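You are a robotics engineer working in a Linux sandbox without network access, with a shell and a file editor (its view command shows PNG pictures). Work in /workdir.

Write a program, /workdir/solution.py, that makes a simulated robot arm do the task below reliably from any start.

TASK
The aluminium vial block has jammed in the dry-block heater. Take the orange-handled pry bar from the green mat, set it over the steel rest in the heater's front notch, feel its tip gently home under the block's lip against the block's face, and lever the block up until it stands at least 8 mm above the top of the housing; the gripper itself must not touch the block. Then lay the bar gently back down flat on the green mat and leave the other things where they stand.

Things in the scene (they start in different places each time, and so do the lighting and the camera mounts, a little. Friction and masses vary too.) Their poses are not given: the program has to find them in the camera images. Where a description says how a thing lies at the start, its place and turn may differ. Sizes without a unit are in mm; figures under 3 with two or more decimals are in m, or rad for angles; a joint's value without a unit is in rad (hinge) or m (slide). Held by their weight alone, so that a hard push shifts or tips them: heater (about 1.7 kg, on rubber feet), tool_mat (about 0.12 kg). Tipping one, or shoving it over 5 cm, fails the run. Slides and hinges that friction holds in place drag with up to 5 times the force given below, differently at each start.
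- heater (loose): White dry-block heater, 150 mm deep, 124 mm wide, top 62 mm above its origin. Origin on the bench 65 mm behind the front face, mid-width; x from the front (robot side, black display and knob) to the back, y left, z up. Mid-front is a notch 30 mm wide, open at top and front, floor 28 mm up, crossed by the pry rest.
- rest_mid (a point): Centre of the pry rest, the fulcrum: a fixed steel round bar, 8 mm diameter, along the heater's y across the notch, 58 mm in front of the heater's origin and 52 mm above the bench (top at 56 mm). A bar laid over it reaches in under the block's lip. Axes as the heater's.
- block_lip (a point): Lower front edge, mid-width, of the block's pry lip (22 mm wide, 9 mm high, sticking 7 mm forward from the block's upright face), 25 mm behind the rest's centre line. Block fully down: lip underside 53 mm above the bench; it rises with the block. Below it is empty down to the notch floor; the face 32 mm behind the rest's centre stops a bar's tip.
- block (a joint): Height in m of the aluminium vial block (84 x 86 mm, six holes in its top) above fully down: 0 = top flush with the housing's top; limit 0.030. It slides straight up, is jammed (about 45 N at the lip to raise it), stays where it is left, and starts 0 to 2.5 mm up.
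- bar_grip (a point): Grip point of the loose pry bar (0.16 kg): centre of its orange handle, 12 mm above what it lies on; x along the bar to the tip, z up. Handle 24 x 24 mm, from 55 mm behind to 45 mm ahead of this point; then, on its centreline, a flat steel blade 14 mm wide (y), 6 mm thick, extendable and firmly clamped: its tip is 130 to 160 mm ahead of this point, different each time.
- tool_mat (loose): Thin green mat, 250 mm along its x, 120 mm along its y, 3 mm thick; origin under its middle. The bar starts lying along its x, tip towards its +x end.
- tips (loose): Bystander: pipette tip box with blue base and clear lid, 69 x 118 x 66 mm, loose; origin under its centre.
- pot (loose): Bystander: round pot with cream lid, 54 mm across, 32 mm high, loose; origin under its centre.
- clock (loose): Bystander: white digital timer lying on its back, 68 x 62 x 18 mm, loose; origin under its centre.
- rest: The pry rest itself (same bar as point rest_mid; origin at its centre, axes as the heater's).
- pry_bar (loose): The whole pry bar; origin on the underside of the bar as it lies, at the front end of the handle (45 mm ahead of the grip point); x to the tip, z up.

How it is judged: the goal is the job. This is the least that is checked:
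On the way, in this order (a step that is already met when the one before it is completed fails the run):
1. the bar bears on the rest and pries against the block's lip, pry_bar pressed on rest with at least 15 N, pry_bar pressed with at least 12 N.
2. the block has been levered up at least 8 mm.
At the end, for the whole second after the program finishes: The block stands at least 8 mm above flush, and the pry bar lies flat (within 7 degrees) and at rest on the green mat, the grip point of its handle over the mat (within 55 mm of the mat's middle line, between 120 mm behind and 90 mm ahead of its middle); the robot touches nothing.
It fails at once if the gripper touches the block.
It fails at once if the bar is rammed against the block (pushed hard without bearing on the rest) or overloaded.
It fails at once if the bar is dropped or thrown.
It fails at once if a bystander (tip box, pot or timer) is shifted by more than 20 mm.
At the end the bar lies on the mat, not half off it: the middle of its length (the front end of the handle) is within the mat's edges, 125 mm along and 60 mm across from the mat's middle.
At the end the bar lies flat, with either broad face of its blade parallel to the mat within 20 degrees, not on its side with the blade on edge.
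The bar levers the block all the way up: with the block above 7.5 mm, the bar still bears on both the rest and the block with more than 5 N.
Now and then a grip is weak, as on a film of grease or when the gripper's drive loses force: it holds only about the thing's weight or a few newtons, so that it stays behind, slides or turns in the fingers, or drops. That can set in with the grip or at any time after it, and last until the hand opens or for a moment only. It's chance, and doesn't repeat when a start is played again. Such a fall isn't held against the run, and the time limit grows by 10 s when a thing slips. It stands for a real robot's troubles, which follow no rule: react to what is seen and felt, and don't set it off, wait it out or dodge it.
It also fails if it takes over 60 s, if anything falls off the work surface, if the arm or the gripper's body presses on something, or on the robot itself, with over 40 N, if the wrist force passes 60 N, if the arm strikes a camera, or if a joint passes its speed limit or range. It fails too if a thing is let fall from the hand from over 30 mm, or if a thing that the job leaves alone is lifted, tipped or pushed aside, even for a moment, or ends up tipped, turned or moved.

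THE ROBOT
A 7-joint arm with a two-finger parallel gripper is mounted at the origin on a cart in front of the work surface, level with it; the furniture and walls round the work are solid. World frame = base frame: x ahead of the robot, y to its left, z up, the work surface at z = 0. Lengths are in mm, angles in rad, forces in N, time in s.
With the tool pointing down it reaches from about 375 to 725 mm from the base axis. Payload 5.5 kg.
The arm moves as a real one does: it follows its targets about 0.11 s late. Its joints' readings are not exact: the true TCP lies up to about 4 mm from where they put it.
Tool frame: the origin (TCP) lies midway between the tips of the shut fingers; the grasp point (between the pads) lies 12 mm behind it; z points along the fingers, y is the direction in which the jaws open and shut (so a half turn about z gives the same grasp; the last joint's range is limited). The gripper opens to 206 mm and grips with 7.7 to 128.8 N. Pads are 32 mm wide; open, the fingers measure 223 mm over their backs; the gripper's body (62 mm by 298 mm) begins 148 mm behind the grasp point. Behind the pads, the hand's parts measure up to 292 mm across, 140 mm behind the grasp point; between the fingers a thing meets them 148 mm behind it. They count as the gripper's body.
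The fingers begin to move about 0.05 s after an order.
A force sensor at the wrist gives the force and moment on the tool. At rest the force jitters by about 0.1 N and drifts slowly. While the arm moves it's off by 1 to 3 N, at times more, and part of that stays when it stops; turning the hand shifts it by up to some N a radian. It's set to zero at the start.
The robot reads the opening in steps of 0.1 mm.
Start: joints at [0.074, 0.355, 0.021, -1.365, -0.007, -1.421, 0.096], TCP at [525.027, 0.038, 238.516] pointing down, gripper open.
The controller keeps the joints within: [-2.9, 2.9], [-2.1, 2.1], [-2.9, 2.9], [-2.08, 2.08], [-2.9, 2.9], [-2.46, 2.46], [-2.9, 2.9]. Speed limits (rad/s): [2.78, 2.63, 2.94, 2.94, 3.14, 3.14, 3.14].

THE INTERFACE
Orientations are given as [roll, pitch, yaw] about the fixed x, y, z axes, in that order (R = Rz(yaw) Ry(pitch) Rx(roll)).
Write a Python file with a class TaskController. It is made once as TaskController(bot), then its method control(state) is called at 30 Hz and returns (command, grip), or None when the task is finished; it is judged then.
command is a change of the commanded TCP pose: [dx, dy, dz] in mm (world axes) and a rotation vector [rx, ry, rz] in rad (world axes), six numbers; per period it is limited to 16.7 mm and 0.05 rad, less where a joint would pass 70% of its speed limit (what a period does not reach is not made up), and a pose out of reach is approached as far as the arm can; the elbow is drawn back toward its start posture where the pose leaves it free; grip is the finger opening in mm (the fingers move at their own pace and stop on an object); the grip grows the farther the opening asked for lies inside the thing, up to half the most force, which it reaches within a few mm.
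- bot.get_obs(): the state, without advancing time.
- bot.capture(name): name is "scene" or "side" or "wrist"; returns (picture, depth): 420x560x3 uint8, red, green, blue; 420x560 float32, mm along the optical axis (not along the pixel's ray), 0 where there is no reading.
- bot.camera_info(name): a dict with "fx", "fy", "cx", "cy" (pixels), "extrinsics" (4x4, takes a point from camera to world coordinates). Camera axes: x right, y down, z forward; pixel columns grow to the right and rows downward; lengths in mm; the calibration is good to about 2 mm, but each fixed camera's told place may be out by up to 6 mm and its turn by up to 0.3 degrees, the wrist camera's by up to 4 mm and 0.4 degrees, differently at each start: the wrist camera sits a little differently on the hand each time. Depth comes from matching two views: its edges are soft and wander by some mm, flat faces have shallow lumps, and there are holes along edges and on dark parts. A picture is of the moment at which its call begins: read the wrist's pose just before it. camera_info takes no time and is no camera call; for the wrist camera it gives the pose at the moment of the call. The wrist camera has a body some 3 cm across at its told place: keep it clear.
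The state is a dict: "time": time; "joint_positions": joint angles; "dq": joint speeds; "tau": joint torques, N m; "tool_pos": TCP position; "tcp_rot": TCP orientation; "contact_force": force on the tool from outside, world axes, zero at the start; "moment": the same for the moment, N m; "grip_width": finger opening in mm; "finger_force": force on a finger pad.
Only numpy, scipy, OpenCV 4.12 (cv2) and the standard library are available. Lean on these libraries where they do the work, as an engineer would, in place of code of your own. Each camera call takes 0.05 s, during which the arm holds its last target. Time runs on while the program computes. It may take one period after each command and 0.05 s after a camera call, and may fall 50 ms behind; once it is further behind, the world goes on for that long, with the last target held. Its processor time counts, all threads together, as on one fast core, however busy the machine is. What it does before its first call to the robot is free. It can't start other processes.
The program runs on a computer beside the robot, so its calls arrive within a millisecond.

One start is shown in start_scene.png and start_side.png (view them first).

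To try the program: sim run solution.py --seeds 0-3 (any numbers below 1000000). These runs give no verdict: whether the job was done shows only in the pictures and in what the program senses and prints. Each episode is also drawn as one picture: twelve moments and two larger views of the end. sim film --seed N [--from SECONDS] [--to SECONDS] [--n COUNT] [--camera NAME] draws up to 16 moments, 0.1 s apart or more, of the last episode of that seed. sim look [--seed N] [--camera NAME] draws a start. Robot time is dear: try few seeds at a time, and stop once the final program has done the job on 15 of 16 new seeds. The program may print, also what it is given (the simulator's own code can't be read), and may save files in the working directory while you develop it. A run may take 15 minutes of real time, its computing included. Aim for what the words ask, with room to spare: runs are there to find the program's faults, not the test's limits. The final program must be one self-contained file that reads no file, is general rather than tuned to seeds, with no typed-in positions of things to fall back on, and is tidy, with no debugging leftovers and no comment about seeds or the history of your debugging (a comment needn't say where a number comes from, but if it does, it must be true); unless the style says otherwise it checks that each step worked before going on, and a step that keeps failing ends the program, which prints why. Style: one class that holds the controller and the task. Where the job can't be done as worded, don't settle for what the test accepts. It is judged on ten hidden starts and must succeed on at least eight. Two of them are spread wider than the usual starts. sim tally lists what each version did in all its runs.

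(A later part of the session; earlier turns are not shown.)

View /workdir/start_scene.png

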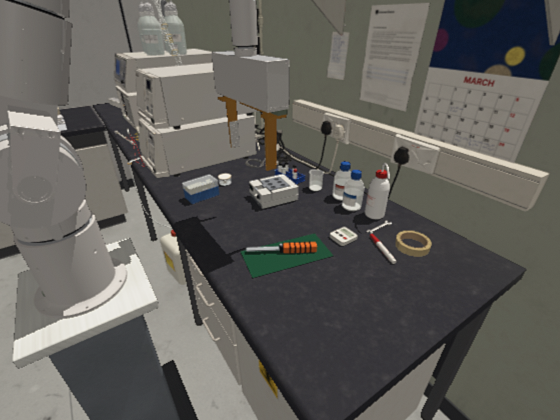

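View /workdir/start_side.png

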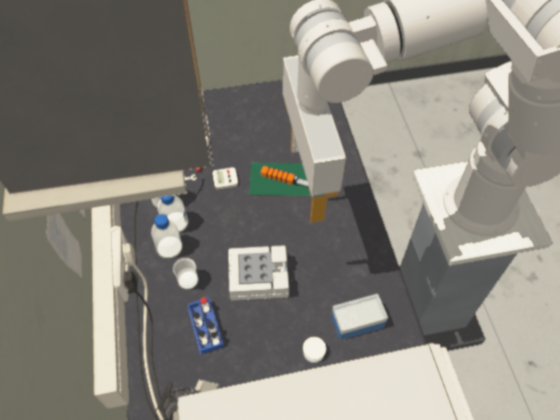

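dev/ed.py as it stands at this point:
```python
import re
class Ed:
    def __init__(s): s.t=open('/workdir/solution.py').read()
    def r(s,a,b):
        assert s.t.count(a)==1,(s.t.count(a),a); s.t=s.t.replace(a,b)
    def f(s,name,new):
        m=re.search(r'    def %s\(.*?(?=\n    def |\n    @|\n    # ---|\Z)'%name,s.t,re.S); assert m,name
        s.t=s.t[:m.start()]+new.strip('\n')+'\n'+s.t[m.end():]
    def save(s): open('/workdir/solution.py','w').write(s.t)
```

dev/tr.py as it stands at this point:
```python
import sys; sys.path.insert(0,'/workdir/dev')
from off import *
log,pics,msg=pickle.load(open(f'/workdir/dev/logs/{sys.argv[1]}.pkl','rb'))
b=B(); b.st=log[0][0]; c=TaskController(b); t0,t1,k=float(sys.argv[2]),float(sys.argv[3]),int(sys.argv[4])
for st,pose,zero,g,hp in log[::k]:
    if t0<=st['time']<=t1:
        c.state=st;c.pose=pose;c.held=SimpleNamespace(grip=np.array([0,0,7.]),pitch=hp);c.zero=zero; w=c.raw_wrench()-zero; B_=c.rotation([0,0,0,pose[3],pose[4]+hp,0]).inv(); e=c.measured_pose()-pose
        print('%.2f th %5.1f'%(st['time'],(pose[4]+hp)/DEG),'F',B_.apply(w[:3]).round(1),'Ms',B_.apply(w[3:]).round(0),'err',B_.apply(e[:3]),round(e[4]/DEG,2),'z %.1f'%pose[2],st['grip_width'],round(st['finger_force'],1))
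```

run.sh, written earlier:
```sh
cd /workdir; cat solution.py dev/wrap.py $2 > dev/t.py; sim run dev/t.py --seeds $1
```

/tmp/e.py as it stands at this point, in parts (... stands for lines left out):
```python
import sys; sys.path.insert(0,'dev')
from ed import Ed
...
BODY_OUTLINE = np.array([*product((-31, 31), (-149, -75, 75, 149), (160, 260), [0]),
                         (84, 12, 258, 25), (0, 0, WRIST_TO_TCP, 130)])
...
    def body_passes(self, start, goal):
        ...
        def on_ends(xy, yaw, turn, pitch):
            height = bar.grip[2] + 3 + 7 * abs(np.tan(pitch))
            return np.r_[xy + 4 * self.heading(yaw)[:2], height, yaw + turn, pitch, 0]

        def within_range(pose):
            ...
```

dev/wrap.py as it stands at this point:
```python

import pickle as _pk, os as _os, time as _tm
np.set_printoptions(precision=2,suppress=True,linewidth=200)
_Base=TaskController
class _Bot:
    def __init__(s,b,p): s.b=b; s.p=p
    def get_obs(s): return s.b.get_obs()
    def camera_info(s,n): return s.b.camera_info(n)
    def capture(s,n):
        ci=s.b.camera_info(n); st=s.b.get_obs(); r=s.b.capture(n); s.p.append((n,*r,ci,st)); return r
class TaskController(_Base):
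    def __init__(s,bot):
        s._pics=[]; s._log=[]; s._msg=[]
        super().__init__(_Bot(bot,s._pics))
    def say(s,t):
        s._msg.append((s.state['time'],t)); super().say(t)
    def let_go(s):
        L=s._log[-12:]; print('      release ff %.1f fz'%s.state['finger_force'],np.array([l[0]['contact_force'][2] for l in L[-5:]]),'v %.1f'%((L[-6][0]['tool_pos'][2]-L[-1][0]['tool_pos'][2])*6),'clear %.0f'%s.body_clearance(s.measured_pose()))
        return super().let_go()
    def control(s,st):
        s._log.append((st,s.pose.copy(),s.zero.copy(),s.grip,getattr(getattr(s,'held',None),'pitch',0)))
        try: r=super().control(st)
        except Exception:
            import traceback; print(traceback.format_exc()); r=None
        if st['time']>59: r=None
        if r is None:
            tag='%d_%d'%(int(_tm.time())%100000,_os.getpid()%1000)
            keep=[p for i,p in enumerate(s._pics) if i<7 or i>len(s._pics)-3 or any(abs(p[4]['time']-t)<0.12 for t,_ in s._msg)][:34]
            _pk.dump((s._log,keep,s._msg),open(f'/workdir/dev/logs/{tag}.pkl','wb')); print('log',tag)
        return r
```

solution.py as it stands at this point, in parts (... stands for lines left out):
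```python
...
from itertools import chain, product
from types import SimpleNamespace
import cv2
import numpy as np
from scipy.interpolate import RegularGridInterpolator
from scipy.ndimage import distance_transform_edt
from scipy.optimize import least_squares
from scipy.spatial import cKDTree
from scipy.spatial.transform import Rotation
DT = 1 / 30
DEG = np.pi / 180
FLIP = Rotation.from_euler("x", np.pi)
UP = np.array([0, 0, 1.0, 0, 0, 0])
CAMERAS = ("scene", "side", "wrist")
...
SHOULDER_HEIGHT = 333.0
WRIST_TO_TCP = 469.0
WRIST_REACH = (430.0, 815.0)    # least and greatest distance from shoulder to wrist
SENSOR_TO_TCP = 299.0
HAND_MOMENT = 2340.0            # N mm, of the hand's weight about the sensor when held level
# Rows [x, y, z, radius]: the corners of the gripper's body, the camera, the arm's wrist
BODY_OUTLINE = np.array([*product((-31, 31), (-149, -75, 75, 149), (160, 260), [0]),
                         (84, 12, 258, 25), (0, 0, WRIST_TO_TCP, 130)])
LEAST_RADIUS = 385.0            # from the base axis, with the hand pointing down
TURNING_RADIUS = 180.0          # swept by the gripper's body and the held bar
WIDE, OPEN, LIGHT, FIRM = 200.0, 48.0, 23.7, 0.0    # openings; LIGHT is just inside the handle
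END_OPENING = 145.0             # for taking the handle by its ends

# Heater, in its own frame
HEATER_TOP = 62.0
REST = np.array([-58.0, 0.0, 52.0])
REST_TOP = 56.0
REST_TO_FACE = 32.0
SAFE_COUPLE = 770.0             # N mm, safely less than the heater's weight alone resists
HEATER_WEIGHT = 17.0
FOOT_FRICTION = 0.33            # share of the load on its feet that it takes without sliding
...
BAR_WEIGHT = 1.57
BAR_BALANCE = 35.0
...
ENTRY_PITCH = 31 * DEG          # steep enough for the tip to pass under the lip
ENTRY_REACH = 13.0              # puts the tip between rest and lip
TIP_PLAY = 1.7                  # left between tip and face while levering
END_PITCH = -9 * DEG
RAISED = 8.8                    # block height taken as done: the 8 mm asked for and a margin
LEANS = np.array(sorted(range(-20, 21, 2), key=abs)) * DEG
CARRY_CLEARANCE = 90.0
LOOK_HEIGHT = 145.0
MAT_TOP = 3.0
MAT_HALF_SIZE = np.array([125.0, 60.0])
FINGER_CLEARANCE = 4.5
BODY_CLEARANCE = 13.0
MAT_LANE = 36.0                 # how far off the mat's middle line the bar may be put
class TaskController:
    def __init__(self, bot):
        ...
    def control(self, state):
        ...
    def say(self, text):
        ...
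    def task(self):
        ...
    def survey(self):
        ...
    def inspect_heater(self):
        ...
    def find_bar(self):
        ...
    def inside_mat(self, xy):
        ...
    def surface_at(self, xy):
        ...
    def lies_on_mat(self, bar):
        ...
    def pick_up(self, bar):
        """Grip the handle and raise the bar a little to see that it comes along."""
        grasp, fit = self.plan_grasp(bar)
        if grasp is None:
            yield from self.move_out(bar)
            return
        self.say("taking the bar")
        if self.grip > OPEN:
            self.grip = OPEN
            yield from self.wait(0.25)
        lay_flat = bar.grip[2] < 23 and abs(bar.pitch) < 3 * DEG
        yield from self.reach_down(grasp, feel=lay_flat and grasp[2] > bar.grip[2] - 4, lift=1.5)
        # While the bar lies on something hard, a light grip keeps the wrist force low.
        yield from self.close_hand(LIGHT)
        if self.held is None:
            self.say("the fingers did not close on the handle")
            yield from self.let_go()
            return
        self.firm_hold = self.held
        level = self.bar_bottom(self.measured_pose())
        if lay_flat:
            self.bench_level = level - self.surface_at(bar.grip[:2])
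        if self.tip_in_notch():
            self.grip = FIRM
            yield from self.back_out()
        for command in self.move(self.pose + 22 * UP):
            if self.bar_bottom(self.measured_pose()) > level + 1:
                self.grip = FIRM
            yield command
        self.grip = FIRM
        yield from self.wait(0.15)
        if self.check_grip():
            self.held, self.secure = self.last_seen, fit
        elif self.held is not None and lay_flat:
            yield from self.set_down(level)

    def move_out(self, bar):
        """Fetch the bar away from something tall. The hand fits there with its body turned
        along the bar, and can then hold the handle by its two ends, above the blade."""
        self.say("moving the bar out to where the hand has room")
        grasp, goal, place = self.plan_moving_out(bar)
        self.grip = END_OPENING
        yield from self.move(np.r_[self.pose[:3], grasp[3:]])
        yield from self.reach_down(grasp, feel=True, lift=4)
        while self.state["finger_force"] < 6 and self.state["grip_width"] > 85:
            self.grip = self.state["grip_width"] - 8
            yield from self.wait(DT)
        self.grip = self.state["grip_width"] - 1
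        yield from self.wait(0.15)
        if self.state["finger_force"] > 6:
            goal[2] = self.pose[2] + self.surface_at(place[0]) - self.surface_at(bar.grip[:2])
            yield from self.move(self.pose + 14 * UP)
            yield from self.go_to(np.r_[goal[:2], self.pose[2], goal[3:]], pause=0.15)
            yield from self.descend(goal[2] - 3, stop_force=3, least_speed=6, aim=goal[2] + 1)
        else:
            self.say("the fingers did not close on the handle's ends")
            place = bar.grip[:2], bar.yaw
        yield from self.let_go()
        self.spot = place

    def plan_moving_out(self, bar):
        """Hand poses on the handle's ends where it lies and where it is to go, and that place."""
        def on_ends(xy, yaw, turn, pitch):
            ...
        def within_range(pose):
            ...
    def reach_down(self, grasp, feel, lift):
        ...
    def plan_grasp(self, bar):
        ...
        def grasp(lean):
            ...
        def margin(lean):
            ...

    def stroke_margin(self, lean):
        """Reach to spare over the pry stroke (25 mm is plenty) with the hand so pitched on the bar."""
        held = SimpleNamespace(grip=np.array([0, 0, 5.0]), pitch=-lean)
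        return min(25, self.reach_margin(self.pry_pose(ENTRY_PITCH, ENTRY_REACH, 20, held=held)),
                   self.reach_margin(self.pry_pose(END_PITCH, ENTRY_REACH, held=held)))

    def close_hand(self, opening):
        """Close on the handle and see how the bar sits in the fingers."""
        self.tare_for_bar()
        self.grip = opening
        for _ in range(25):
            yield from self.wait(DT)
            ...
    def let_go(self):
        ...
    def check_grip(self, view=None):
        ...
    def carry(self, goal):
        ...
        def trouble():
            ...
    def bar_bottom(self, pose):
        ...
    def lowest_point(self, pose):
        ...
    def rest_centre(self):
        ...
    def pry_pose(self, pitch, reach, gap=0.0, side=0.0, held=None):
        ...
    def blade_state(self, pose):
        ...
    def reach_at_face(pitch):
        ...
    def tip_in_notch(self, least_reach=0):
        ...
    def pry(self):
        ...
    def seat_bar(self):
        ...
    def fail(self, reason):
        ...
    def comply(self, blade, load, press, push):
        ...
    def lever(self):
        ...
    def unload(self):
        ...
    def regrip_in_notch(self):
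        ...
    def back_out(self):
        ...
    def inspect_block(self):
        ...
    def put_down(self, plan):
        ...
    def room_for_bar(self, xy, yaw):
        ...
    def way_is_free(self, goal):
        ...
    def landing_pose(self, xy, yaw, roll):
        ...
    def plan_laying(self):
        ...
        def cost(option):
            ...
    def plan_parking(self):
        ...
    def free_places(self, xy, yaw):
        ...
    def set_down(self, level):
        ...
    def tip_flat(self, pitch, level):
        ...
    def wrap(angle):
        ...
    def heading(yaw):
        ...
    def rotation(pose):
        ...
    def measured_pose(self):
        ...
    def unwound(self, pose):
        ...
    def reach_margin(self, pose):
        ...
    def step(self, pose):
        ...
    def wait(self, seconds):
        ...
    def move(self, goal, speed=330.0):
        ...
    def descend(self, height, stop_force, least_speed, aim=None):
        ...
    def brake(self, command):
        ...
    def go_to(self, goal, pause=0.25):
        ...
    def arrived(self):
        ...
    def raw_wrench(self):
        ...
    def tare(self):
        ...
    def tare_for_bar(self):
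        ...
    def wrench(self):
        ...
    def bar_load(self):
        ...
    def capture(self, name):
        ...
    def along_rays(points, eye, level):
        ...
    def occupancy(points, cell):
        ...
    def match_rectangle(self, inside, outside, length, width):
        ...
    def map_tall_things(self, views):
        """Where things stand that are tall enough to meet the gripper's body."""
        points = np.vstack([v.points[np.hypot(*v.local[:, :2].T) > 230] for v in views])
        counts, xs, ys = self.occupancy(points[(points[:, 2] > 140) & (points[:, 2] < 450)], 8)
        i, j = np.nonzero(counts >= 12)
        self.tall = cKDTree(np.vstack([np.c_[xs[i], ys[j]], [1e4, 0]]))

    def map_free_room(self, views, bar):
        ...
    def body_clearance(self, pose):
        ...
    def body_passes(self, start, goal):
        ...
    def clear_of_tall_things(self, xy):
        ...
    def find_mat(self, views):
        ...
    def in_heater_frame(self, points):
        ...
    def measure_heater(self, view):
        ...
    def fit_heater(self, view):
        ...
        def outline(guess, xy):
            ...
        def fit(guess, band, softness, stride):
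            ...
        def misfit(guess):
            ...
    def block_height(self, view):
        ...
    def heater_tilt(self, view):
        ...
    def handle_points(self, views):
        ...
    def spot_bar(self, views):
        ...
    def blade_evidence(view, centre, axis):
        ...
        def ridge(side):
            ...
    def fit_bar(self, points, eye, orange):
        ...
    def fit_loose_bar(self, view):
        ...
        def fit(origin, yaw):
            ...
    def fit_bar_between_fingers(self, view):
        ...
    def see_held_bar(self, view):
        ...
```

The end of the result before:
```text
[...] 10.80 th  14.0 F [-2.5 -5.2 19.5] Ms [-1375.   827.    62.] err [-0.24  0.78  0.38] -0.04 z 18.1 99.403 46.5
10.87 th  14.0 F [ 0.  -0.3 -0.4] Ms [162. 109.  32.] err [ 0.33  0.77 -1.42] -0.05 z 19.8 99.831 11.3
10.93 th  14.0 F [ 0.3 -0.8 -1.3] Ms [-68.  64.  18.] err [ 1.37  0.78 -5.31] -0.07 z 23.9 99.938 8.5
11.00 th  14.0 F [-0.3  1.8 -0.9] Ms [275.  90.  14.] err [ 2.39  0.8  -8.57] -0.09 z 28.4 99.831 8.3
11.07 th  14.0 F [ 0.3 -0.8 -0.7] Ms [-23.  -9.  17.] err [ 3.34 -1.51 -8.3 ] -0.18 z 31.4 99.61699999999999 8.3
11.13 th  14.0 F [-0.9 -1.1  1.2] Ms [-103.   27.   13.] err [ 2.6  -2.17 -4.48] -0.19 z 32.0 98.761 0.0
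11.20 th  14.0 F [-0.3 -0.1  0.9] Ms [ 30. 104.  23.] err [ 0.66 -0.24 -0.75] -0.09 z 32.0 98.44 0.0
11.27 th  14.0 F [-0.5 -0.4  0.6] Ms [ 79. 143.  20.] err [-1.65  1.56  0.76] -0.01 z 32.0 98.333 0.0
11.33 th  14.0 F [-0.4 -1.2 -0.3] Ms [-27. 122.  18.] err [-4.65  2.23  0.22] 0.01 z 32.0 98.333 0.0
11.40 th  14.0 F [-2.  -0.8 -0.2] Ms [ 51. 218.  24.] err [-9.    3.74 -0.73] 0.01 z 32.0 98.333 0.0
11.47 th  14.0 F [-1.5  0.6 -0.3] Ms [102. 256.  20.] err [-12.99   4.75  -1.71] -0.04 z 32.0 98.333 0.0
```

```bash
cd /workdir && python3 - <<'E'
import pickle,glob,numpy as np
for f in sorted(glob.glob('dev/logs/*.pkl')):
    try: log,_,msg=pickle.load(open(f,'rb'))
    except Exception as e: continue
    ff=np.array([l[0]['finger_force'] for l in log]); w=np.array([l[0]['grip_width'] for l in log]); g=np.array([l[3] for l in log]); t=np.array([l[0]['time'] for l in log])
    i=np.flatnonzero((g[3:]==0)&(g[:-3]==0)&(ff[3:]<58)&(w[3:]<25)&(w[3:]>10))
    if len(i):
        k=i[0]+3; print(f[-14:],'%.1f'%t[k],ff[k-3:k+24:2].round(0),w[k-3:k+24:4].round(1),[m for _,m in msg if 'weak' in m][:1])
E
```

```text
/23412_170.pkl 19.6 [64. 64. 12. 64. 64. 64. 64. 64. 64. 64. 64. 64. 64. 64.] [23.6 24.  23.5 23.5 23.5 23.5 23.5] ['weak grip (64 N): the bar turned 4 degrees and slid 3 mm']
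/23414_169.pkl 20.2 [64. 64. 12. 64. 64. 64. 64. 64. 64. 64. 64. 64. 64. 64.] [23.8 24.  23.8 23.8 23.8 23.8 23.8] ['weak grip (64 N): the bar turned 3 degrees and slid 3 mm']
/23462_231.pkl 8.0 [64. 64.  2.  4.  1. 64. 64. 64. 64. 64. 64. 64. 64. 64.] [23.8 24.  24.  23.6 23.6 23.6 23.6] ['weak grip (2 N): the bar turned 1 degrees and slid 1 mm']
/23617_435.pkl 8.0 [64. 64.  2.  4.  1. 64. 64. 64. 64. 64. 64. 64. 64. 64.] [23.8 24.  24.  23.6 23.6 23.6 23.6] ['weak grip (2 N): the bar turned 1 degrees and slid 1 mm']
```

```bash
cd /workdir && cat > /tmp/e.py <<'E'
import sys; sys.path.insert(0,'dev')
from ed import Ed
e=Ed()
e.f('move_out','''    def move_out(self, bar):
        """Fetch the bar away from something tall. The hand fits there with its body turned
        along the bar, and can then hold the handle by its two ends, above the blade."""
        self.say("moving the bar out to where the hand has room")
        grasp, goal, place = self.plan_moving_out(bar)
        self.grip = ENDS_OPEN
        yield from self.move(np.r_[self.pose[:3], grasp[3:]])
        for _ in range(2):
            self.grip = ENDS_OPEN
            yield from self.reach_down(grasp, feel=True, lift=3)
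            yield from self.squeeze(ENDS_SHUT)
            goal[2] = self.pose[2] + self.surface_at(place[0]) - self.surface_at(bar.grip[:2])
            yield from self.move(self.pose + 14 * UP)
            yield from self.wait(0.2)
            if self.state["finger_force"] > 6:
                yield from self.go_to(np.r_[goal[:2], self.pose[2], goal[3:]], pause=0.15)
                break
            self.say("the bar did not come along")
        if self.state["finger_force"] > 6:
            yield from self.descend(goal[2] - 4, stop_force=3, least_speed=6, aim=goal[2])
        yield from self.let_go(heading=place[1])
''')
e.r("xy + 4 * self.heading(yaw)[:2], height","xy - 5 * self.heading(yaw)[:2], height")
e.r("END_OPENING = 145.0             # for taking the handle by its ends\n","ENDS_OPEN, ENDS_SHUT = 138.0, 98.6                  # for taking the handle by its ends\n")
e.f('close_hand','''    def squeeze(self, opening):
        """Close the fingers and wait until they bear on the handle."""
        self.grip = opening
        for _ in range(25):
            yield from self.wait(DT)
            if self.state["finger_force"] > 6 and self.state["grip_width"] < max(opening, LIGHT) + 9:
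                break
        yield from self.wait(0.1)

    def close_hand(self, opening):
        """Close on the handle and see how the bar sits in the fingers."""
        self.tare_for_bar()
        yield from self.squeeze(opening)
        self.held = self.see_held_bar(self.capture("wrist"))
        self.secure = True
''')
e.r("""        yield from self.let_go(heading=place[1])
""","""        yield from self.let_go()
        self.spot = self.pose[:2].copy(), place[1]
""")
e.save()
E
python3 /tmp/e.py; sed -i 's/    def let_go(s):/    def let_go(s):/' dev/wrap.py; bash dev/run.sh 50,55,300
```

```text
seed 50: ran (49.3 s, 0.63 s of it while the program computed)
  peaks (forces smoothed over 0.04 s; joint_speed as a share of its limit): {'wrist_N': 14.93, 'joint_speed': 0.41}
  printed:
      1.7 s  heater at (544.0, 33.2), turned 33.6 degrees; block 1.2 mm up
      5.3 s  moving the bar out to where the hand has room
          release ff 38.1 fz [-1.73 -1.54 -1.6  -1.75  6.89] v 8.1 clear 170
     16.2 s  taking the bar
     29.8 s  tip home, -1.0 mm from where it was expected
     36.1 s  levered with up to 1.51 N m
     39.9 s  heater at (544.7, 32.9), turned 33.8 degrees; block 11.9 mm up
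          release ff 12.8 fz [1.27 2.37 2.61 3.2  3.87] v 4.1 clear 16
     47.8 s  done: block 11.9 mm up, bar flat on the mat
    log 24292_165
seed 55: ran (45.18 s, 0.57 s of it while the program computed)
  peaks (forces smoothed over 0.04 s; joint_speed as a share of its limit): {'wrist_N': 18.41, 'joint_speed': 0.34}
  printed:
      1.7 s  heater at (674.7, -71.0), turned -29.2 degrees; block 1.8 mm up
      3.7 s  moving the bar out to where the hand has room
          release ff 32.1 fz [-1.75 -1.96 -1.62  1.46  3.23] v 4.0 clear 179
     15.4 s  taking the bar
     26.6 s  tip home, +1.2 mm from where it was expected
     32.6 s  levered with up to 1.52 N m
     36.1 s  heater at (674.5, -71.4), turned -29.1 degrees; block 11.8 mm up
          release ff 16.3 fz [-1.15 -1.21 -0.75  1.71  4.28] v 6.5 clear 21
     43.7 s  done: block 11.8 mm up, bar flat on the mat
    log 24283_163
seed 300: ran (51.93 s, 0.61 s of it while the program computed)
  peaks (forces smoothed over 0.04 s; joint_speed as a share of its limit): {'wrist_N': 14.02, 'joint_speed': 0.5}
  printed:
      1.7 s  heater at (537.9, 16.8), turned -4.5 degrees; block 2.2 mm up
      5.0 s  moving the bar out to where the hand has room
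          release ff 29.8 fz [-2.6  -2.3  -1.87  0.02  4.51] v 13.9 clear 159
     16.5 s  taking the bar
     32.9 s  tip home, +3.2 mm from where it was expected
     38.9 s  levered with up to 1.46 N m
     42.4 s  heater at (537.7, 16.3), turned -4.2 degrees; block 11.6 mm up
          release ff 12.9 fz [-1.83 -1.55 -1.55 -0.28  4.01] v 4.7 clear 13
     50.4 s  done: block 11.6 mm up, bar flat on the mat
    log 24287_164
seed 50 drawn, picture: /workdir/pics/film_78_50.png
seed 55 drawn, picture: /workdir/pics/film_78_55.png
seed 300 drawn, picture: /workdir/pics/film_78_300.png
3 run
```

View /workdir/pics/film_78_300.png

```bash
cd /workdir && cat > dev/iE.py <<'E'
_c0=TaskController.control
def _c(s,st):
    r=_c0(s,st)
    if r is None: return r
    if not hasattr(s,'_t0') and r[1]==ENDS_SHUT and st['finger_force']>6: s._t0=st['time']; print('INJECT',s._t0)
    if hasattr(s,'_t0') and 0.3<st['time']-s._t0<0.9 and r[1]==ENDS_SHUT: return r[0],102.0
    return r
TaskController.control=_c
E
bash dev/run.sh 36 dev/iE.py
```

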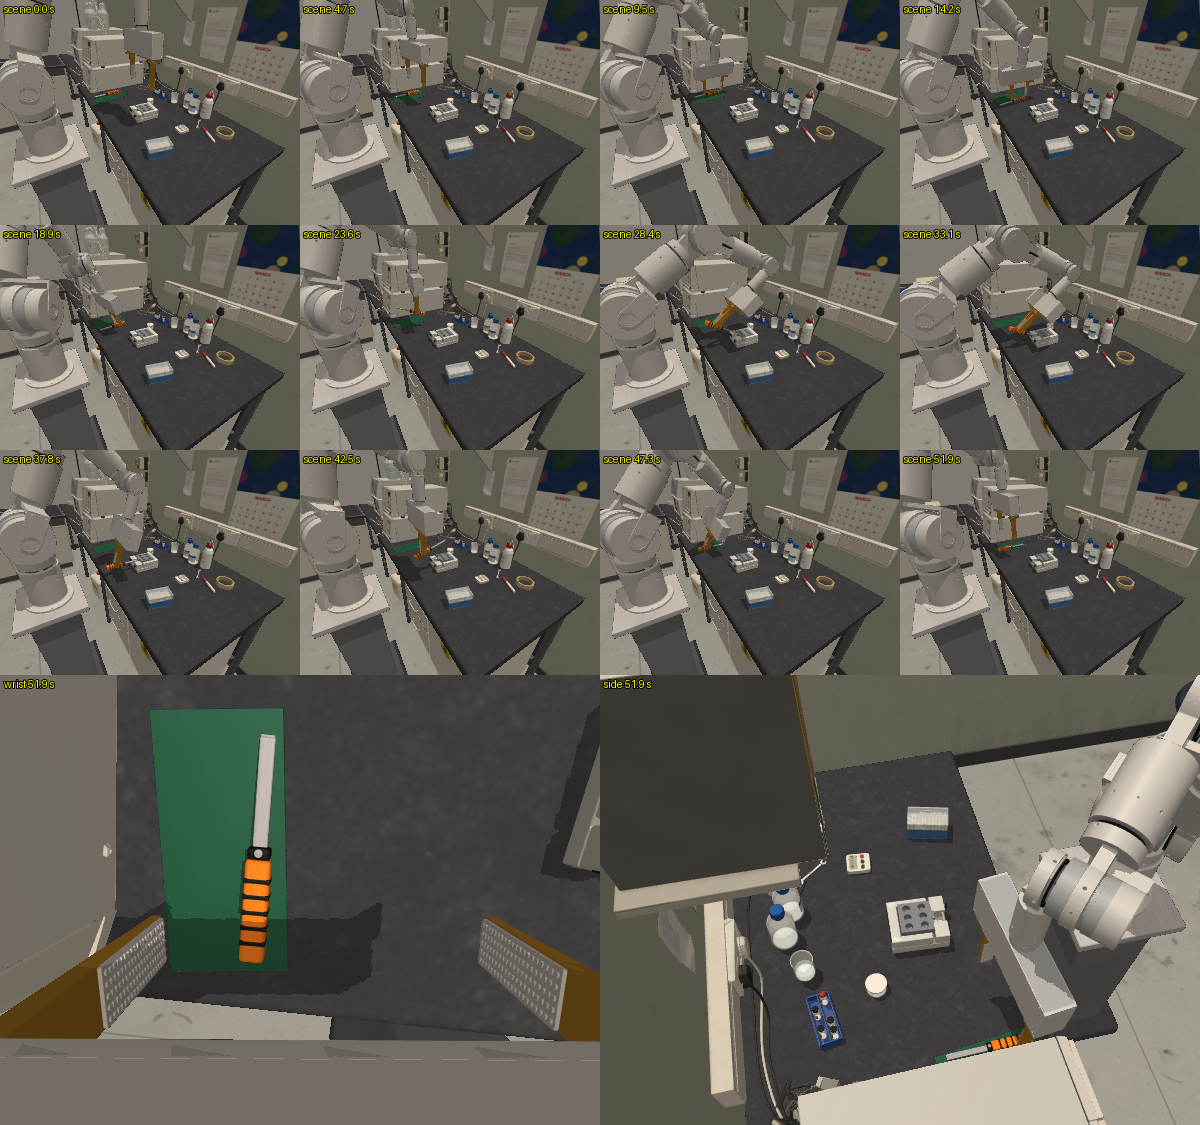

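```text
seed 36: ran (49.11 s, 0.61 s of it while the program computed)
  peaks (forces smoothed over 0.04 s; joint_speed as a share of its limit): {'wrist_N': 36.83, 'joint_speed': 0.34}
  printed:
      1.7 s  heater at (609.5, -80.3), turned -25.3 degrees; block 0.2 mm up
      3.7 s  moving the bar out to where the hand has room
    INJECT 8.9833
      9.7 s  the bar did not come along
          release ff 35.6 fz [-2.5  -2.58 -2.33 -2.19  4.57] v 29.2 clear 208
     17.6 s  taking the bar
     30.0 s  tip home, -1.6 mm from where it was expected
     36.0 s  levered with up to 1.40 N m
     39.8 s  heater at (610.2, -81.5), turned -25.0 degrees; block 11.6 mm up
          release ff 13.0 fz [-2.05 -1.9  -1.99  0.09  3.03] v 5.7 clear 21
     47.6 s  done: block 11.6 mm up, bar flat on the mat
    log 24335_234
seed 36 drawn, picture: /workdir/pics/film_79_36.png
1 run
```

```bash
cd /workdir && python3 dev/tr.py 24335_234 8.2 15.4 3 | cut -c1-140; python3 dev/tr.py 24287_164 9.4 13.9 3 | cut -c1-140
```

```text
8.28 th  14.0 F [-1.4  0.6  1.5] Ms [407. 230.  45.] err [ 1.74  0.52 -5.41] -0.16 z 20.3 138.02999999999997 1.0
8.38 th  14.0 F [-0.4 -0.   1.6] Ms [207. 197.  52.] err [ 2.39 -0.46 -4.94] -0.23 z 21.4 138.02999999999997 0.9
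8.48 th  14.0 F [-0.  -0.4 -0.3] Ms [-54.  46.   6.] err [ 0.9  -1.01  1.52] -0.22 z 17.1 138.02999999999997 0.0
8.58 th  14.0 F [-1.   0.3  0.3] Ms [ 72. 147.   5.] err [ 0.18 -0.92  2.05] -0.15 z 17.1 138.02999999999997 0.0
8.68 th  14.0 F [-0.8 -0.8  0.1] Ms [19. 98.  3.] err [-0.71 -0.01  1.89] -0.05 z 17.1 138.02999999999997 0.0
8.78 th  14.0 F [-0.4 -0.6 -0.2] Ms [14. 94.  5.] err [-1.13  0.9   1.73] 0.0 z 17.1 132.466 0.0
8.88 th  14.0 F [-0.  -0.6 -0.2] Ms [-7. 76.  5.] err [-0.71  0.71  1.3 ] -0.02 z 17.1 110.21000000000001 0.0
8.98 th  14.0 F [-1.5 -2.5  7. ] Ms [-579.  491.  -31.] err [-0.33  0.31  0.87] -0.05 z 17.1 100.152 16.5
9.08 th  14.0 F [-2.5 -4.6 21. ] Ms [-1136.   825.    -7.] err [-0.38  0.35  0.8 ] -0.05 z 17.1 99.61699999999999 40.9
9.18 th  14.0 F [-3.5 -5.6 27. ] Ms [-1402.  1083.     7.] err [-0.01  0.43 -1.02] -0.05 z 19.0 99.51 41.5
9.28 th  14.0 F [ 0.6 -0.7 -2.8] Ms [ -58. -105.   -5.] err [ 1.4   0.75 -6.77] -0.05 z 25.3 99.51 40.8
9.38 th  14.0 F [ 0.3 -1.4 -0.6] Ms [-16.  24.  14.] err [ 3.53 -0.76 -8.39] -0.21 z 30.5 101.115 0.0
9.48 th  14.0 F [-0.5 -1.9  0.6] Ms [-52.  39.  10.] err [ 2.54 -1.29 -2.96] -0.22 z 31.1 101.86399999999999 0.0
9.58 th  14.0 F [-0.6 -0.3  0.7] Ms [ 57. 131.  10.] err [-0.34  0.96  0.58] -0.0 z 31.1 101.97099999999999 0.0
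9.68 th  14.0 F [-0.2 -0.6 -0.2] Ms [ 1. 69. 18.] err [-0.67  1.02  0.66] 0.01 z 31.3 101.97099999999999 0.0
9.78 th  14.0 F [-0.7 -0.3 -0.3] Ms [ 61. 101.   9.] err [ 0.62  0.5  -3.03] -0.04 z 35.1 114.169 0.0
9.88 th  14.0 F [ 0.5 -0.9 -1.6] Ms [-38.   9.  17.] err [ 2.88 -1.06 -6.59] -0.2 z 40.8 133.75 0.0
9.98 th  14.0 F [ 0.3 -0.8 -0.1] Ms [-23.  55.  12.] err [ 1.51 -0.43 -2.91] -0.15 z 42.9 137.495 0.0
10.08 th  14.0 F [-0.3  0.2  0.7] Ms [ 65. 141.   5.] err [-1.29  1.63  1.41] 0.05 z 42.9 137.923 0.0
10.18 th  14.0 F [-0.4 -0.2 -0.1] Ms [39. 98. 12.] err [-2.38  1.81  4.4 ] 0.09 z 40.2 138.02999999999997 0.0
10.28 th  14.0 F [-0.4 -1.4  0.6] Ms [-83.  62.  13.] err [-4.18  1.66 10.55] 0.11 z 33.6 138.02999999999997 0.0
10.38 th  14.0 F [-1.8  0.2  0.9] Ms [100. 167.   5.] err [-5.44  3.23 12.7 ] 0.21 z 26.2 138.02999999999997 0.0
10.48 th  14.0 F [-0.   0.7 -1.1] Ms [10. 47. 16.] err [-2.08  1.54  7.5 ] -0.03 z 21.6 138.02999999999997 0.0
10.58 th  14.0 F [-0.  -1.3 -0.8] Ms [-39.  -1.   6.] err [ 1.08 -0.48  2.8 ] -0.27 z 18.8 138.02999999999997 0.0
10.68 th  14.0 F [-0.  -0.3 -0.2] Ms [ 2. 46.  2.] err [ 1.2  -0.04  1.39] -0.25 z 17.1 138.02999999999997 0.0
10.78 th  14.0 F [-0.4 -0.8 -0.1] Ms [-34.  73.   2.] err [0.2  1.04 1.63] -0.15 z 16.0 138.02999999999997 0.2
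10.88 th  14.0 F [-0.9 -0.6  1.7] Ms [ 91. 153.  29.] err [-0.37  1.37  2.04] -0.09 z 15.0 138.02999999999997 0.8
10.98 th  14.0 F [-0.5  0.4  2. ] Ms [457. 192.  47.] err [-0.59  1.48  1.96] -0.05 z 14.2 138.02999999999997 1.1
11.08 th  14.0 F [-0.4  0.1  2. ] Ms [434. 176.  50.] err [-0.42  1.09  1.37] -0.05 z 13.7 138.02999999999997 1.1
11.18 th  14.0 F [-1.  -0.4  7. ] Ms [771. 200.  56.] err [-0.34  0.9   1.13] -0.05 z 13.2 138.02999999999997 3.7
11.28 th  14.0 F [-1.  -0.6  9.1] Ms [686. 176.  48.] err [ 0.75  0.96 -3.73] -0.03 z 18.1 138.02999999999997 4.4
11.38 th  14.0 F [-2.5  1.3  9.1] Ms [1354.  612.  166.] err [ 1.09  0.8  -4.75] -0.04 z 19.1 138.02999999999997 4.7
11.48 th  14.0 F [-2.2  1.5  6. ] Ms [1044.  598.  159.] err [ 1.52  0.07 -5.51] -0.07 z 20.2 138.02999999999997 3.4
11.58 th  14.0 F [-1.1  1.3  1.7] Ms [497. 245.  53.] err [ 1.96 -1.07 -5.94] -0.11 z 21.3 138.02999999999997 1.2
11.68 th  14.0 F [-0.4  0.1  1.3] Ms [285. 115.  34.] err [ 2.44 -2.55 -5.62] -0.17 z 22.3 138.02999999999997 1.0
11.78 th  14.0 F [-0.6 -0.5 -0.3] Ms [-33.  60.  -3.] err [ 1.57 -2.46 -4.02] -0.12 z 23.4 138.02999999999997 0.0
11.88 th  14.0 F [ 1.  -1.8 -0.9] Ms [-142. -106.   11.] err [-0.71 -1.28  3.39] -0.07 z 17.4 138.02999999999997 0.0
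11.98 th  14.0 F [-0.8 -0.9 -0.4] Ms [  6. 101.   7.] err [-1.83  0.11  3.35] 0.06 z 17.4 138.02999999999997 0.0
12.08 th  14.0 F [-0.5 -0.7 -0.6] Ms [ 8. 71.  5.] err [-2.34  1.42  3.38] 0.12 z 17.4 137.067 0.0
12.18 th  14.0 F [-0.4 -0.7 -0.3] Ms [-1. 76. 11.] err [-2.33  1.83  3.06] 0.13 z 17.4 118.342 0.0
12.28 th  14.0 F [-0.3 -0.9 -0.4] Ms [-12.  71.  11.] err [-1.75  1.5   2.11] 0.07 z 17.4 101.43599999999999 0.0
12.38 th  14.0 F [-3.8 -6.7 34.3] Ms [-1789.  1157.   -62.] err [-1.62  1.32  1.74] 0.06 z 17.4 99.51 34.6
12.48 th  14.0 F [-4.  -6.4 35.2] Ms [-1634.  1228.   -40.] err [-1.5   1.35  1.11] 0.07 z 18.0 99.403 36.6
12.58 th  14.0 F [-5.6 -7.2 35.7] Ms [-1857.  1721.  -152.] err [-0.23  1.4  -3.93] 0.06 z 23.2 99.403 36.7
12.68 th  14.0 F [ 0.2 -0.3 -2.8] Ms [72. 18.  7.] err [ 2.25  0.47 -9.34] -0.08 z 29.6 99.403 35.1
12.78 th  14.0 F [ 0.8 -1.8 -1.7] Ms [-160. -180.    1.] err [ 4.23 -2.35 -7.36] -0.35 z 31.4 99.403 35.3
12.88 th  14.0 F [-0.3 -0.8 -1.2] Ms [ -8. -22.  -3.] err [ 1.6  -0.62 -2.67] -0.18 z 31.4 99.403 35.3
12.98 th  14.0 F [-0.5 -0.2 -1.6] Ms [ 14. -15.  -3.] err [ 0.01  0.77 -0.54] -0.05 z 31.4 99.403 35.3
13.08 th  14.0 F [-0.  -0.6 -2. ] Ms [-49. -64.   3.] err [-0.41  0.45 -0.41] -0.06 z 31.4 99.403 35.3
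13.18 th  14.0 F [-0.2 -0.8 -2.3] Ms [-82. -19.   2.] err [-3.6   0.25 -0.91] -0.04 z 31.4 99.403 35.3
13.28 th  14.0 F [-1.4 -0.2 -2.4] Ms [ 14. 171.   6.] err [-10.65   1.    -1.26] 0.01 z 31.4 99.403 35.3
13.38 th  14.0 F [-1.5 -1.  -1.9] Ms [ 60. 120.   6.] err [-15.66  -0.42  -2.34] -0.14 z 31.4 99.403 35.3
13.48 th  14.0 F [-1.2 -1.3 -2.5] Ms [-99.  37.  -4.] err [-17.71  -4.18  -3.9 ] -0.19 z 31.4 99.403 35.3
13.58 th  14.0 F [ 1.4 -0.9 -2.5] Ms [-70. -86.   4.] err [-17.55  -5.61  -4.4 ] -0.21 z 31.4 99.403 35.3
13.68 th  14.0 F [ 1.1 -0.4 -2.6] Ms [-43. -62.   3.] err [-16.87  -5.54  -4.01] -0.16 z 31.4 99.403 35.3
13.78 th  14.0 F [ 1.2 -0.9 -1.6] Ms [  -6. -153.   -4.] err [-12.82  -4.38  -2.74] -0.15 z 31.4 99.403 35.3
13.88 th  14.0 F [ 2.4 -0.9 -2.4] Ms [ -14. -240.   -4.] err [-6.21 -2.57 -0.99] -0.14 z 31.4 99.403 35.3
13.98 th  14.0 F [ 1.3 -0.7 -1.4] Ms [  21. -245.  -10.] err [-0.8  -0.43  0.4 ] -0.12 z 31.4 99.403 35.3
14.08 th  14.0 F [-0.5 -0.5 -1.9] Ms [-37. -14.  -3.] err [0.4  0.48 0.76] -0.08 z 31.4 99.403 35.3
14.18 th  14.0 F [-0.2 -0.6 -2.1] Ms [-46. -32.  -0.] err [0.22 0.62 0.77] -0.04 z 31.4 99.403 35.3
14.28 th  14.0 F [-0.1 -0.8 -1.9] Ms [-83. -88.  -2.] err [-0.37  1.1   3.42] -0.02 z 28.7 99.403 35.3
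14.38 th  14.0 F [-0.  -0.5 -0.8] Ms [ 19. -11.   0.] err [-2.45  3.32  8.15] 0.12 z 23.4 99.403 35.3
14.48 th  14.0 F [ 0.  -0.5 -1.1] Ms [36. -6.  1.] err [-2.43  3.7   7.57] 0.15 z 19.9 99.403 35.3
14.58 th  14.0 F [ 0.3 -0.5 -2. ] Ms [ -50. -126.   -3.] err [-0.29  1.52  4.1 ] -0.01 z 17.8 99.403 35.3
14.68 th  14.0 F [ 0.2 -0.8 -2.4] Ms [ -65. -104.   -2.] err [0.6  0.28 1.74] -0.1 z 16.5 99.403 35.3
14.78 th  14.0 F [-2.  -3.6 16.7] Ms [-274.  625.  100.] err [0.42 0.48 0.02] -0.08 z 16.9 99.403 36.3
14.88 th  14.0 F [-0.1 -0.7 -0.5] Ms [-36.  55.  10.] err [ 0.12  0.4  -0.1 ] -0.07 z 16.9 108.17699999999999 0.0
14.98 th  14.0 F [-0.5 -0.4 -0.2] Ms [ 5. 77. 13.] err [-0.05  0.28 -0.15] -0.06 z 16.9 110.959 0.0
15.08 th  14.0 F [-0.3 -0.5 -0.2] Ms [16. 77.  7.] err [ 0.12  0.21 -1.28] -0.06 z 18.0 111.387 0.0
15.18 th  14.0 F [-1.   0.9 -0.7] Ms [168. 140.  14.] err [ 1.83  0.2  -7.27] -0.08 z 24.3 111.387 0.0
15.28 th  14.0 F [-0.1 -0.5 -2. ] Ms [-79. -41.   5.] err [  5.1   -3.3  -13.89] -0.25 z 34.4 111.387 0.0
15.38 th  14.0 F [-0.9 -0.1 -2.1] Ms [-67.  61.   1.] err [  3.72  -3.4  -13.26] -0.1 z 44.5 111.387 0.0
9.49 th -18.0 F [ 0.3 -0.2  1. ] Ms [  80. -193.   -4.] err [ 0.58 -0.26  0.86] -0.1 z 18.7 138.02999999999997 0.4
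9.59 th -18.0 F [0.3 0.6 2.1] Ms [ 326. -279.  -30.] err [ 0.81 -0.21  0.93] -0.13 z 18.2 138.02999999999997 1.1
9.69 th -18.0 F [0.5 0.4 2.4] Ms [ 431. -302.  -35.] err [ 1.   -0.05  0.9 ] -0.15 z 17.7 138.02999999999997 1.2
9.79 th -18.0 F [1.1 1.  2.6] Ms [ 597. -423.  -69.] err [0.94 0.07 0.83] -0.14 z 17.2 138.02999999999997 1.3
9.89 th -18.0 F [0.7 1.4 2.8] Ms [ 576. -356.  -53.] err [ 0.63 -0.04  0.8 ] -0.1 z 16.7 138.02999999999997 1.3
9.99 th -18.0 F [1.1 1.5 4.2] Ms [ 760. -490.  -85.] err [ 0.47 -0.16  0.82] -0.08 z 16.2 138.02999999999997 2.0
10.09 th -18.0 F [1.7 2.3 5.9] Ms [1120. -675. -151.] err [-1.13 -0.19 -3.74] -0.06 z 20.9 138.02999999999997 2.9
10.19 th -18.0 F [2.5 1.5 5.9] Ms [ 947. -835. -176.] err [-1.64 -0.27 -4.74] -0.03 z 21.9 138.02999999999997 2.9
10.29 th -18.0 F [ 2.6 -1.4  4.2] Ms [ -30. -880. -157.] err [-2.28  0.04 -5.64] 0.01 z 23.0 138.02999999999997 2.0
10.39 th -18.0 F [ 0.3 -0.5  0.9] Ms [-182. -321.  -29.] err [-3.18  0.94 -5.74] 0.09 z 24.0 138.02999999999997 0.6
10.49 th -18.0 F [-0.3  0.5 -0.2] Ms [  27. -150.   -2.] err [-3.18  1.64 -4.51] 0.12 z 25.1 138.02999999999997 0.0
10.59 th -18.0 F [ 0.  -0.3 -0.6] Ms [ -33. -195.    4.] err [-0.43  1.    1.87] 0.04 z 20.2 138.02999999999997 0.0
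10.69 th -18.0 F [-0.1  0.4 -0.3] Ms [  48. -164.    4.] err [-0.03  1.01  1.78] 0.0 z 20.2 138.02999999999997 0.0
10.79 th -18.0 F [ 0.4 -0.3 -0.6] Ms [ -31. -183.   -3.] err [ 0.58 -0.04  1.73] -0.07 z 20.2 137.067 0.0
10.89 th -18.0 F [-0.1 -0.1 -0.3] Ms [ -25. -182.    0.] err [ 0.88 -0.58  1.71] -0.11 z 20.2 118.342 0.0
10.99 th -18.0 F [ 0.1  0.2 -0. ] Ms [  37. -189.    7.] err [ 0.91 -0.95  1.71] -0.11 z 20.2 101.43599999999999 0.1
11.09 th -18.0 F [-0.5  0.1 -1. ] Ms [  9. -83.  18.] err [ 0.99 -1.25  1.69] -0.12 z 20.2 99.403 26.7
11.19 th -18.0 F [-0.4  0.1 -0.8] Ms [ 27. -84.   7.] err [ 0.87 -1.41  1.05] -0.12 z 20.8 99.29599999999999 29.4
11.29 th -18.0 F [ 0.   0.2 -1.1] Ms [  76. -219.   -0.] err [-0.78 -1.48 -3.88] -0.11 z 26.0 99.29599999999999 29.6
11.39 th -18.0 F [-1.1 -0.1 -3.2] Ms [-91.  34.  16.] err [-3.65 -0.01 -9.11] 0.02 z 32.3 99.29599999999999 29.4
11.49 th -18.0 F [-1.6  1.2 -2.3] Ms [101.  47.  19.] err [-3.61  2.18 -5.84] 0.13 z 34.2 99.29599999999999 29.4
11.59 th -18.0 F [ 0.4 -0.9 -0.9] Ms [-118.  -94.   19.] err [-0.47 -0.64 -0.74] -0.05 z 34.2 99.29599999999999 29.4
11.69 th -18.0 F [-0.9 -0.  -1.4] Ms [-70.  -0.  12.] err [ 0.4  -1.5   0.66] -0.09 z 34.2 99.29599999999999 29.4
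11.79 th -18.0 F [-0.5 -0.1 -1.7] Ms [-41. -20.  18.] err [ 0.96 -1.02  0.42] -0.09 z 34.2 99.29599999999999 29.4
11.89 th -18.0 F [-0.3  0.1 -2.5] Ms [ -7. -51.  19.] err [ 3.77 -1.47 -0.47] -0.11 z 34.2 99.29599999999999 29.4
11.99 th -18.0 F [ 1.8 -1.5 -1.8] Ms [-120. -220.   16.] err [ 9.75 -3.2  -1.88] -0.09 z 34.2 99.29599999999999 29.4
12.09 th -18.0 F [-0.4 -1.8 -2.6] Ms [-160. -170.   20.] err [15.5  -2.54 -4.1 ] 0.06 z 34.2 99.29599999999999 29.4
12.19 th -18.0 F [-1.5 -0.2 -2. ] Ms [  11. -152.   10.] err [20.55  0.81 -6.5 ] 0.02 z 34.2 99.29599999999999 29.4
12.29 th -18.0 F [ 0.  -0.1 -1.9] Ms [-14. -98.  17.] err [22.77  2.09 -7.43] -0.01 z 34.2 99.29599999999999 29.4
12.39 th -18.0 F [-0.9 -0.1 -0.8] Ms [-35. -11.  14.] err [22.08  1.92 -6.94] -0.01 z 34.2 99.29599999999999 29.4
12.49 th -18.0 F [-0.5 -0.9 -1. ] Ms [-35.  59.  18.] err [18.81  1.54 -5.65] 0.0 z 34.2 99.29599999999999 29.4
12.59 th -18.0 F [ 0.2  0.8 -2.1] Ms [-32. 149.  12.] err [12.81  1.21 -3.61] 0.0 z 34.2 99.29599999999999 29.4
12.69 th -18.0 F [-1.2  0.1  0.3] Ms [-17. 191.  15.] err [ 5.76  0.73 -1.25] -0.01 z 34.2 99.29599999999999 29.4
12.79 th -18.0 F [-2.1  0.4 -1.1] Ms [-59. 155.   9.] err [ 0.95 -0.1   0.4 ] -0.04 z 34.2 99.29599999999999 29.4
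12.89 th -18.0 F [-0.8  0.2 -1.6] Ms [-56.  39.   9.] err [-0.07 -0.46  0.78] -0.06 z 34.2 99.29599999999999 29.4
12.99 th -18.0 F [-0.3  0.1 -1.8] Ms [-46. -17.   3.] err [-0.16 -0.52  0.87] -0.08 z 34.2 99.29599999999999 29.4
13.09 th -18.0 F [-0.6 -0.2 -1.9] Ms [-58.   0.  17.] err [ 0.33 -0.63  3.53] -0.08 z 31.5 99.29599999999999 29.4
13.19 th -18.0 F [-0.4 -0.1 -1.1] Ms [-92. -52.  16.] err [ 2.1  -2.69  8.16] -0.15 z 26.2 99.29599999999999 29.4
13.29 th -18.0 F [-0.4 -0.4 -1.1] Ms [-123.  -42.   16.] err [ 2.05 -3.43  7.45] -0.16 z 22.7 99.29599999999999 29.4
13.39 th -18.0 F [-1.2  0.8 -1.9] Ms [ 1. 22. 26.] err [ 0.6  -0.98  3.9 ] -0.08 z 20.6 99.29599999999999 29.4
13.49 th -18.0 F [-0.9  0.3 -2.4] Ms [-9. 24. 14.] err [-0.1   0.27  1.58] -0.03 z 19.3 99.29599999999999 29.4
13.59 th -18.0 F [0.  0.1 0. ] Ms [-23. -74.  22.] err [ 0.16 -0.09  1.01] -0.05 z 18.5 99.29599999999999 29.5
13.69 th -18.0 F [ 0.2 -0.7  0.2] Ms [ -78. -176.  -11.] err [ 0.21 -0.37 -0.06] -0.08 z 19.3 100.259 0.0
13.79 th -18.0 F [ 0.2 -0.  -0. ] Ms [  -4. -197.    4.] err [ 0.26 -0.3  -0.08] -0.07 z 19.3 109.675 0.0
13.89 th -18.0 F [0.3 0.  0.2] Ms [ -13. -186.   -2.] err [-0.04 -0.35 -0.06] -0.05 z 19.3 111.066 0.0
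```

```bash
cd /workdir && cat > /tmp/e.py <<'E'
import sys; sys.path.insert(0,'dev')
from ed import Ed
e=Ed()
e.r("138.0, 98.6  ","138.0, 99.4  ")
e.r("goal[2] = self.pose[2] + self.surface_at(place[0])","goal[2] = self.measured_pose()[2] + self.surface_at(place[0])")
e.r("self.descend(goal[2] - 4, stop_force=3, least_speed=6, aim=goal[2])","self.descend(goal[2] - 5, stop_force=3, least_speed=6, aim=goal[2])")
e.r('''"""Where things stand that are tall enough to meet the gripper's body."""''','''"""Where things stand that are tall enough to meet the gripper's body or the wrist."""''')
e.save()
E
python3 /tmp/e.py; bash dev/run.sh 36; python3 - <<'E'
import re
s=open('/workdir/solution.py').read()
for n in set(re.findall(r'def (\w+)',s))|set(re.findall(r'\b([A-Z_]{3,})\b',s))|set(re.findall(r'self\.(\w+) =',s)):
    if len(re.findall(r'\b'+n+r'\b',s))<2: print('single',n)
print(max(map(len,s.splitlines())),len(s.splitlines()))
E
md5sum solution.py; sim run solution.py --seeds 400-405
```

```text
seed 36: ran (46.14 s, 0.61 s of it while the program computed)
  peaks (forces smoothed over 0.04 s; joint_speed as a share of its limit): {'wrist_N': 25.05, 'joint_speed': 0.34}
  printed:
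      1.7 s  heater at (609.7, -80.2), turned -25.4 degrees; block 0.3 mm up
      3.7 s  moving the bar out to where the hand has room
          release ff 22.3 fz [-2.   -1.88 -1.75 -1.53 13.08] v 7.0 clear 208
     14.7 s  taking the bar
     27.0 s  tip home, -2.0 mm from where it was expected
     33.2 s  levered with up to 1.38 N m
     36.9 s  heater at (610.3, -81.7), turned -25.3 degrees; block 11.5 mm up
          release ff 12.9 fz [-2.07 -1.93 -2.    0.33  3.17] v 5.8 clear 13
     44.6 s  done: block 11.5 mm up, bar flat on the mat
    log 24385_301
seed 36 drawn, picture: /workdir/pics/film_80_36.png
1 run
single TCP
single control
single BORDER_CONSTANT
single __init__
119 1192
5ab3d85628965f79a2a935970e733fda  solution.py
seed 400: ran (37.41 s, 0.46 s of it while the program computed)
  peaks (forces smoothed over 0.04 s; joint_speed as a share of its limit): {'wrist_N': 16.42, 'joint_speed': 0.51}
  printed:
      1.7 s  heater at (564.3, 12.3), turned -16.1 degrees; block 1.7 mm up
      4.5 s  taking the bar
     19.1 s  tip home, +2.4 mm from where it was expected
     25.1 s  levered with up to 1.60 N m
     28.8 s  heater at (564.8, 10.8), turned -15.8 degrees; block 11.6 mm up
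     35.9 s  done: block 11.6 mm up, bar flat on the mat
seed 401: ran (51.56 s, 0.64 s of it while the program computed)
  peaks (forces smoothed over 0.04 s; joint_speed as a share of its limit): {'wrist_N': 20.65, 'joint_speed': 0.27}
  printed:
      1.7 s  heater at (608.3, 39.5), turned 30.8 degrees; block 2.3 mm up
      3.6 s  taking the bar
      8.0 s  weak grip (64 N): the bar turned 4 degrees and slid 4 mm
      8.3 s  putting the bar down for a fresh grip
     12.9 s  taking the bar
     17.7 s  weak grip (19 N): the bar turned 1 degrees and slid 1 mm
     18.0 s  putting the bar down for a fresh grip
     22.4 s  taking the bar
     33.9 s  tip home, +2.2 mm from where it was expected
     40.0 s  levered with up to 1.61 N m
     43.7 s  heater at (608.8, 40.1), turned 31.3 degrees; block 11.8 mm up
     50.1 s  done: block 11.8 mm up, bar flat on the mat
seed 402: ran (48.81 s, 0.56 s of it while the program computed)
  peaks (forces smoothed over 0.04 s; joint_speed as a share of its limit): {'wrist_N': 13.7, 'joint_speed': 0.39}
  printed:
      1.7 s  heater at (709.0, -33.4), turned 9.8 degrees; block 2.5 mm up
      5.6 s  moving the bar out to where the hand has room
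     16.7 s  taking the bar
     30.2 s  tip home, -1.3 mm from where it was expected
     35.7 s  levered with up to 1.25 N m
     39.4 s  heater at (709.7, -32.1), turned 9.2 degrees; block 11.4 mm up
     47.3 s  done: block 11.4 mm up, bar flat on the mat
seed 403: ran (9.59 s, 0.16 s of it while the program computed)
  peaks (forces smoothed over 0.04 s; joint_speed as a share of its limit): {'wrist_N': 1.78, 'joint_speed': 0.32}
  printed:
      1.7 s  heater at (661.8, -13.8), turned 8.2 degrees; block 0.6 mm up
      8.2 s  giving up: cannot find the bar
seed 404: ran (34.14 s, 0.42 s of it while the program computed)
  peaks (forces smoothed over 0.04 s; joint_speed as a share of its limit): {'wrist_N': 18.45, 'joint_speed': 0.59}
  printed:
      1.7 s  heater at (667.1, -82.0), turned 1.4 degrees; block 2.5 mm up
      4.6 s  taking the bar
     17.1 s  tip home, +1.1 mm from where it was expected
     23.0 s  levered with up to 1.51 N m
     26.4 s  heater at (666.8, -82.6), turned 1.6 degrees; block 11.7 mm up
     32.7 s  done: block 11.7 mm up, bar flat on the mat
seed 405: ran (35.92 s, 0.42 s of it while the program computed)
  peaks (forces smoothed over 0.04 s; joint_speed as a share of its limit): {'wrist_N': 16.03, 'joint_speed': 0.29}
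  printed:
      1.7 s  heater at (548.7, -19.7), turned 0.1 degrees; block 2.0 mm up
      3.4 s  taking the bar
     17.4 s  tip home, +4.3 mm from where it was expected
     23.4 s  levered with up to 1.54 N m
     27.1 s  heater at (549.3, -20.4), turned 0.5 degrees; block 11.6 mm up
     34.5 s  done: block 11.6 mm up, bar flat on the mat
seed 400 drawn, picture: /workdir/pics/film_86_400.png
seed 401 drawn, picture: /workdir/pics/film_86_401.png
seed 402 drawn, picture: /workdir/pics/film_86_402.png
seed 403 drawn, picture: /workdir/pics/film_86_403.png
seed 404 drawn, picture: /workdir/pics/film_86_404.png
seed 405 drawn, picture: /workdir/pics/film_86_405.png
6 run
```

View /workdir/pics/film_86_403.png

```bash
cd /workdir && sed -i 's/if i<7 or/if i<16 or/' dev/wrap.py; bash dev/run.sh 403
```

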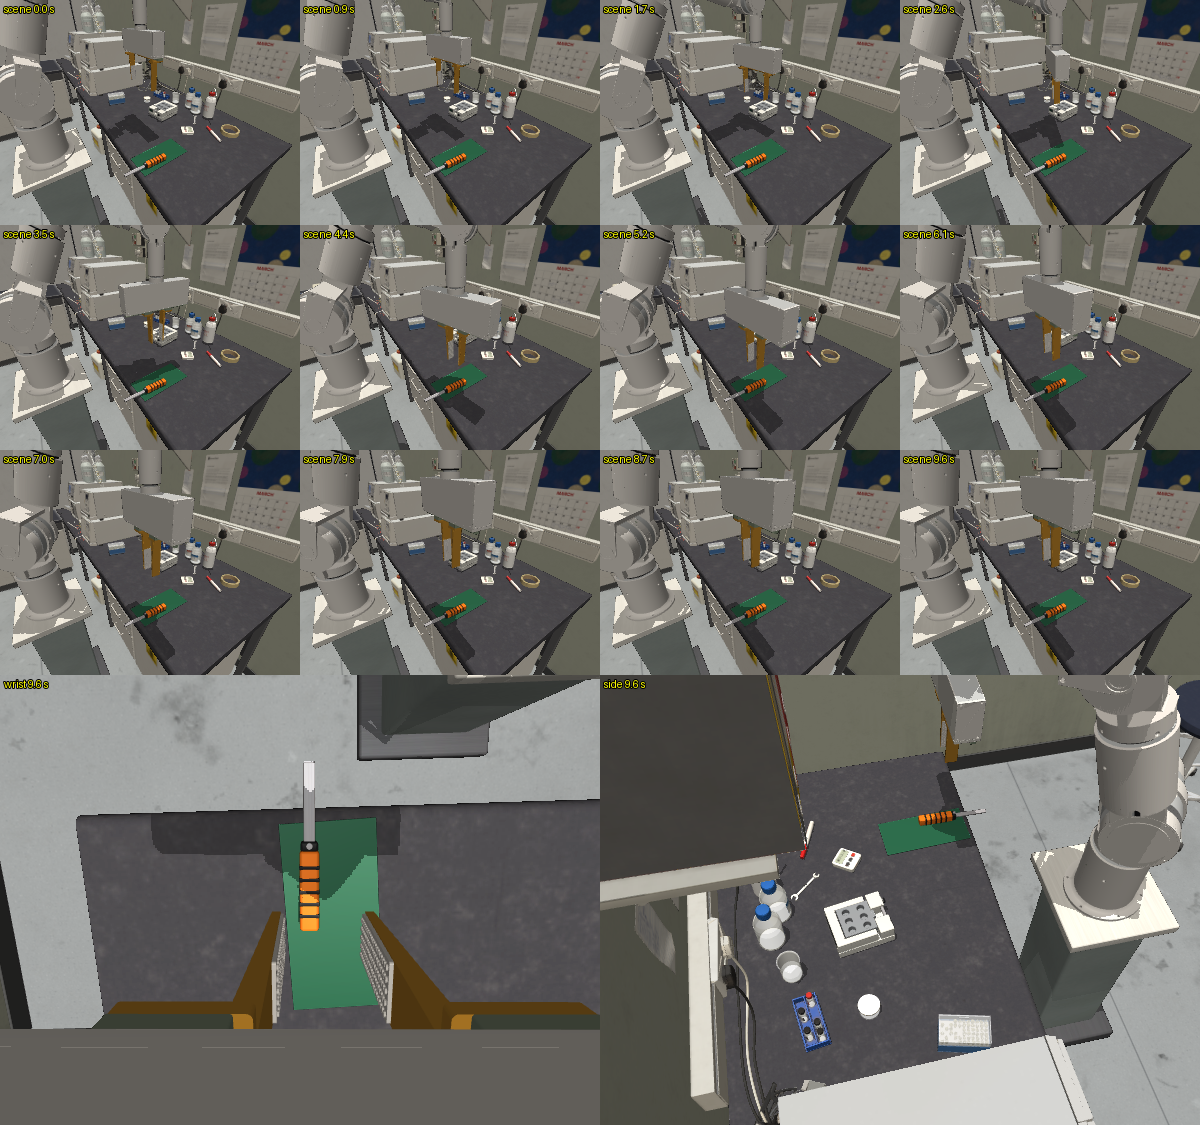

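```text
seed 403: ran (9.57 s, 0.14 s of it while the program computed)
  peaks (forces smoothed over 0.04 s; joint_speed as a share of its limit): {'wrist_N': 1.74, 'joint_speed': 0.32}
  printed:
      1.7 s  heater at (661.7, -13.5), turned 8.2 degrees; block 0.6 mm up
      8.2 s  giving up: cannot find the bar
    log 24467_444
seed 403 drawn, picture: /workdir/pics/film_87_403.png
1 run
```

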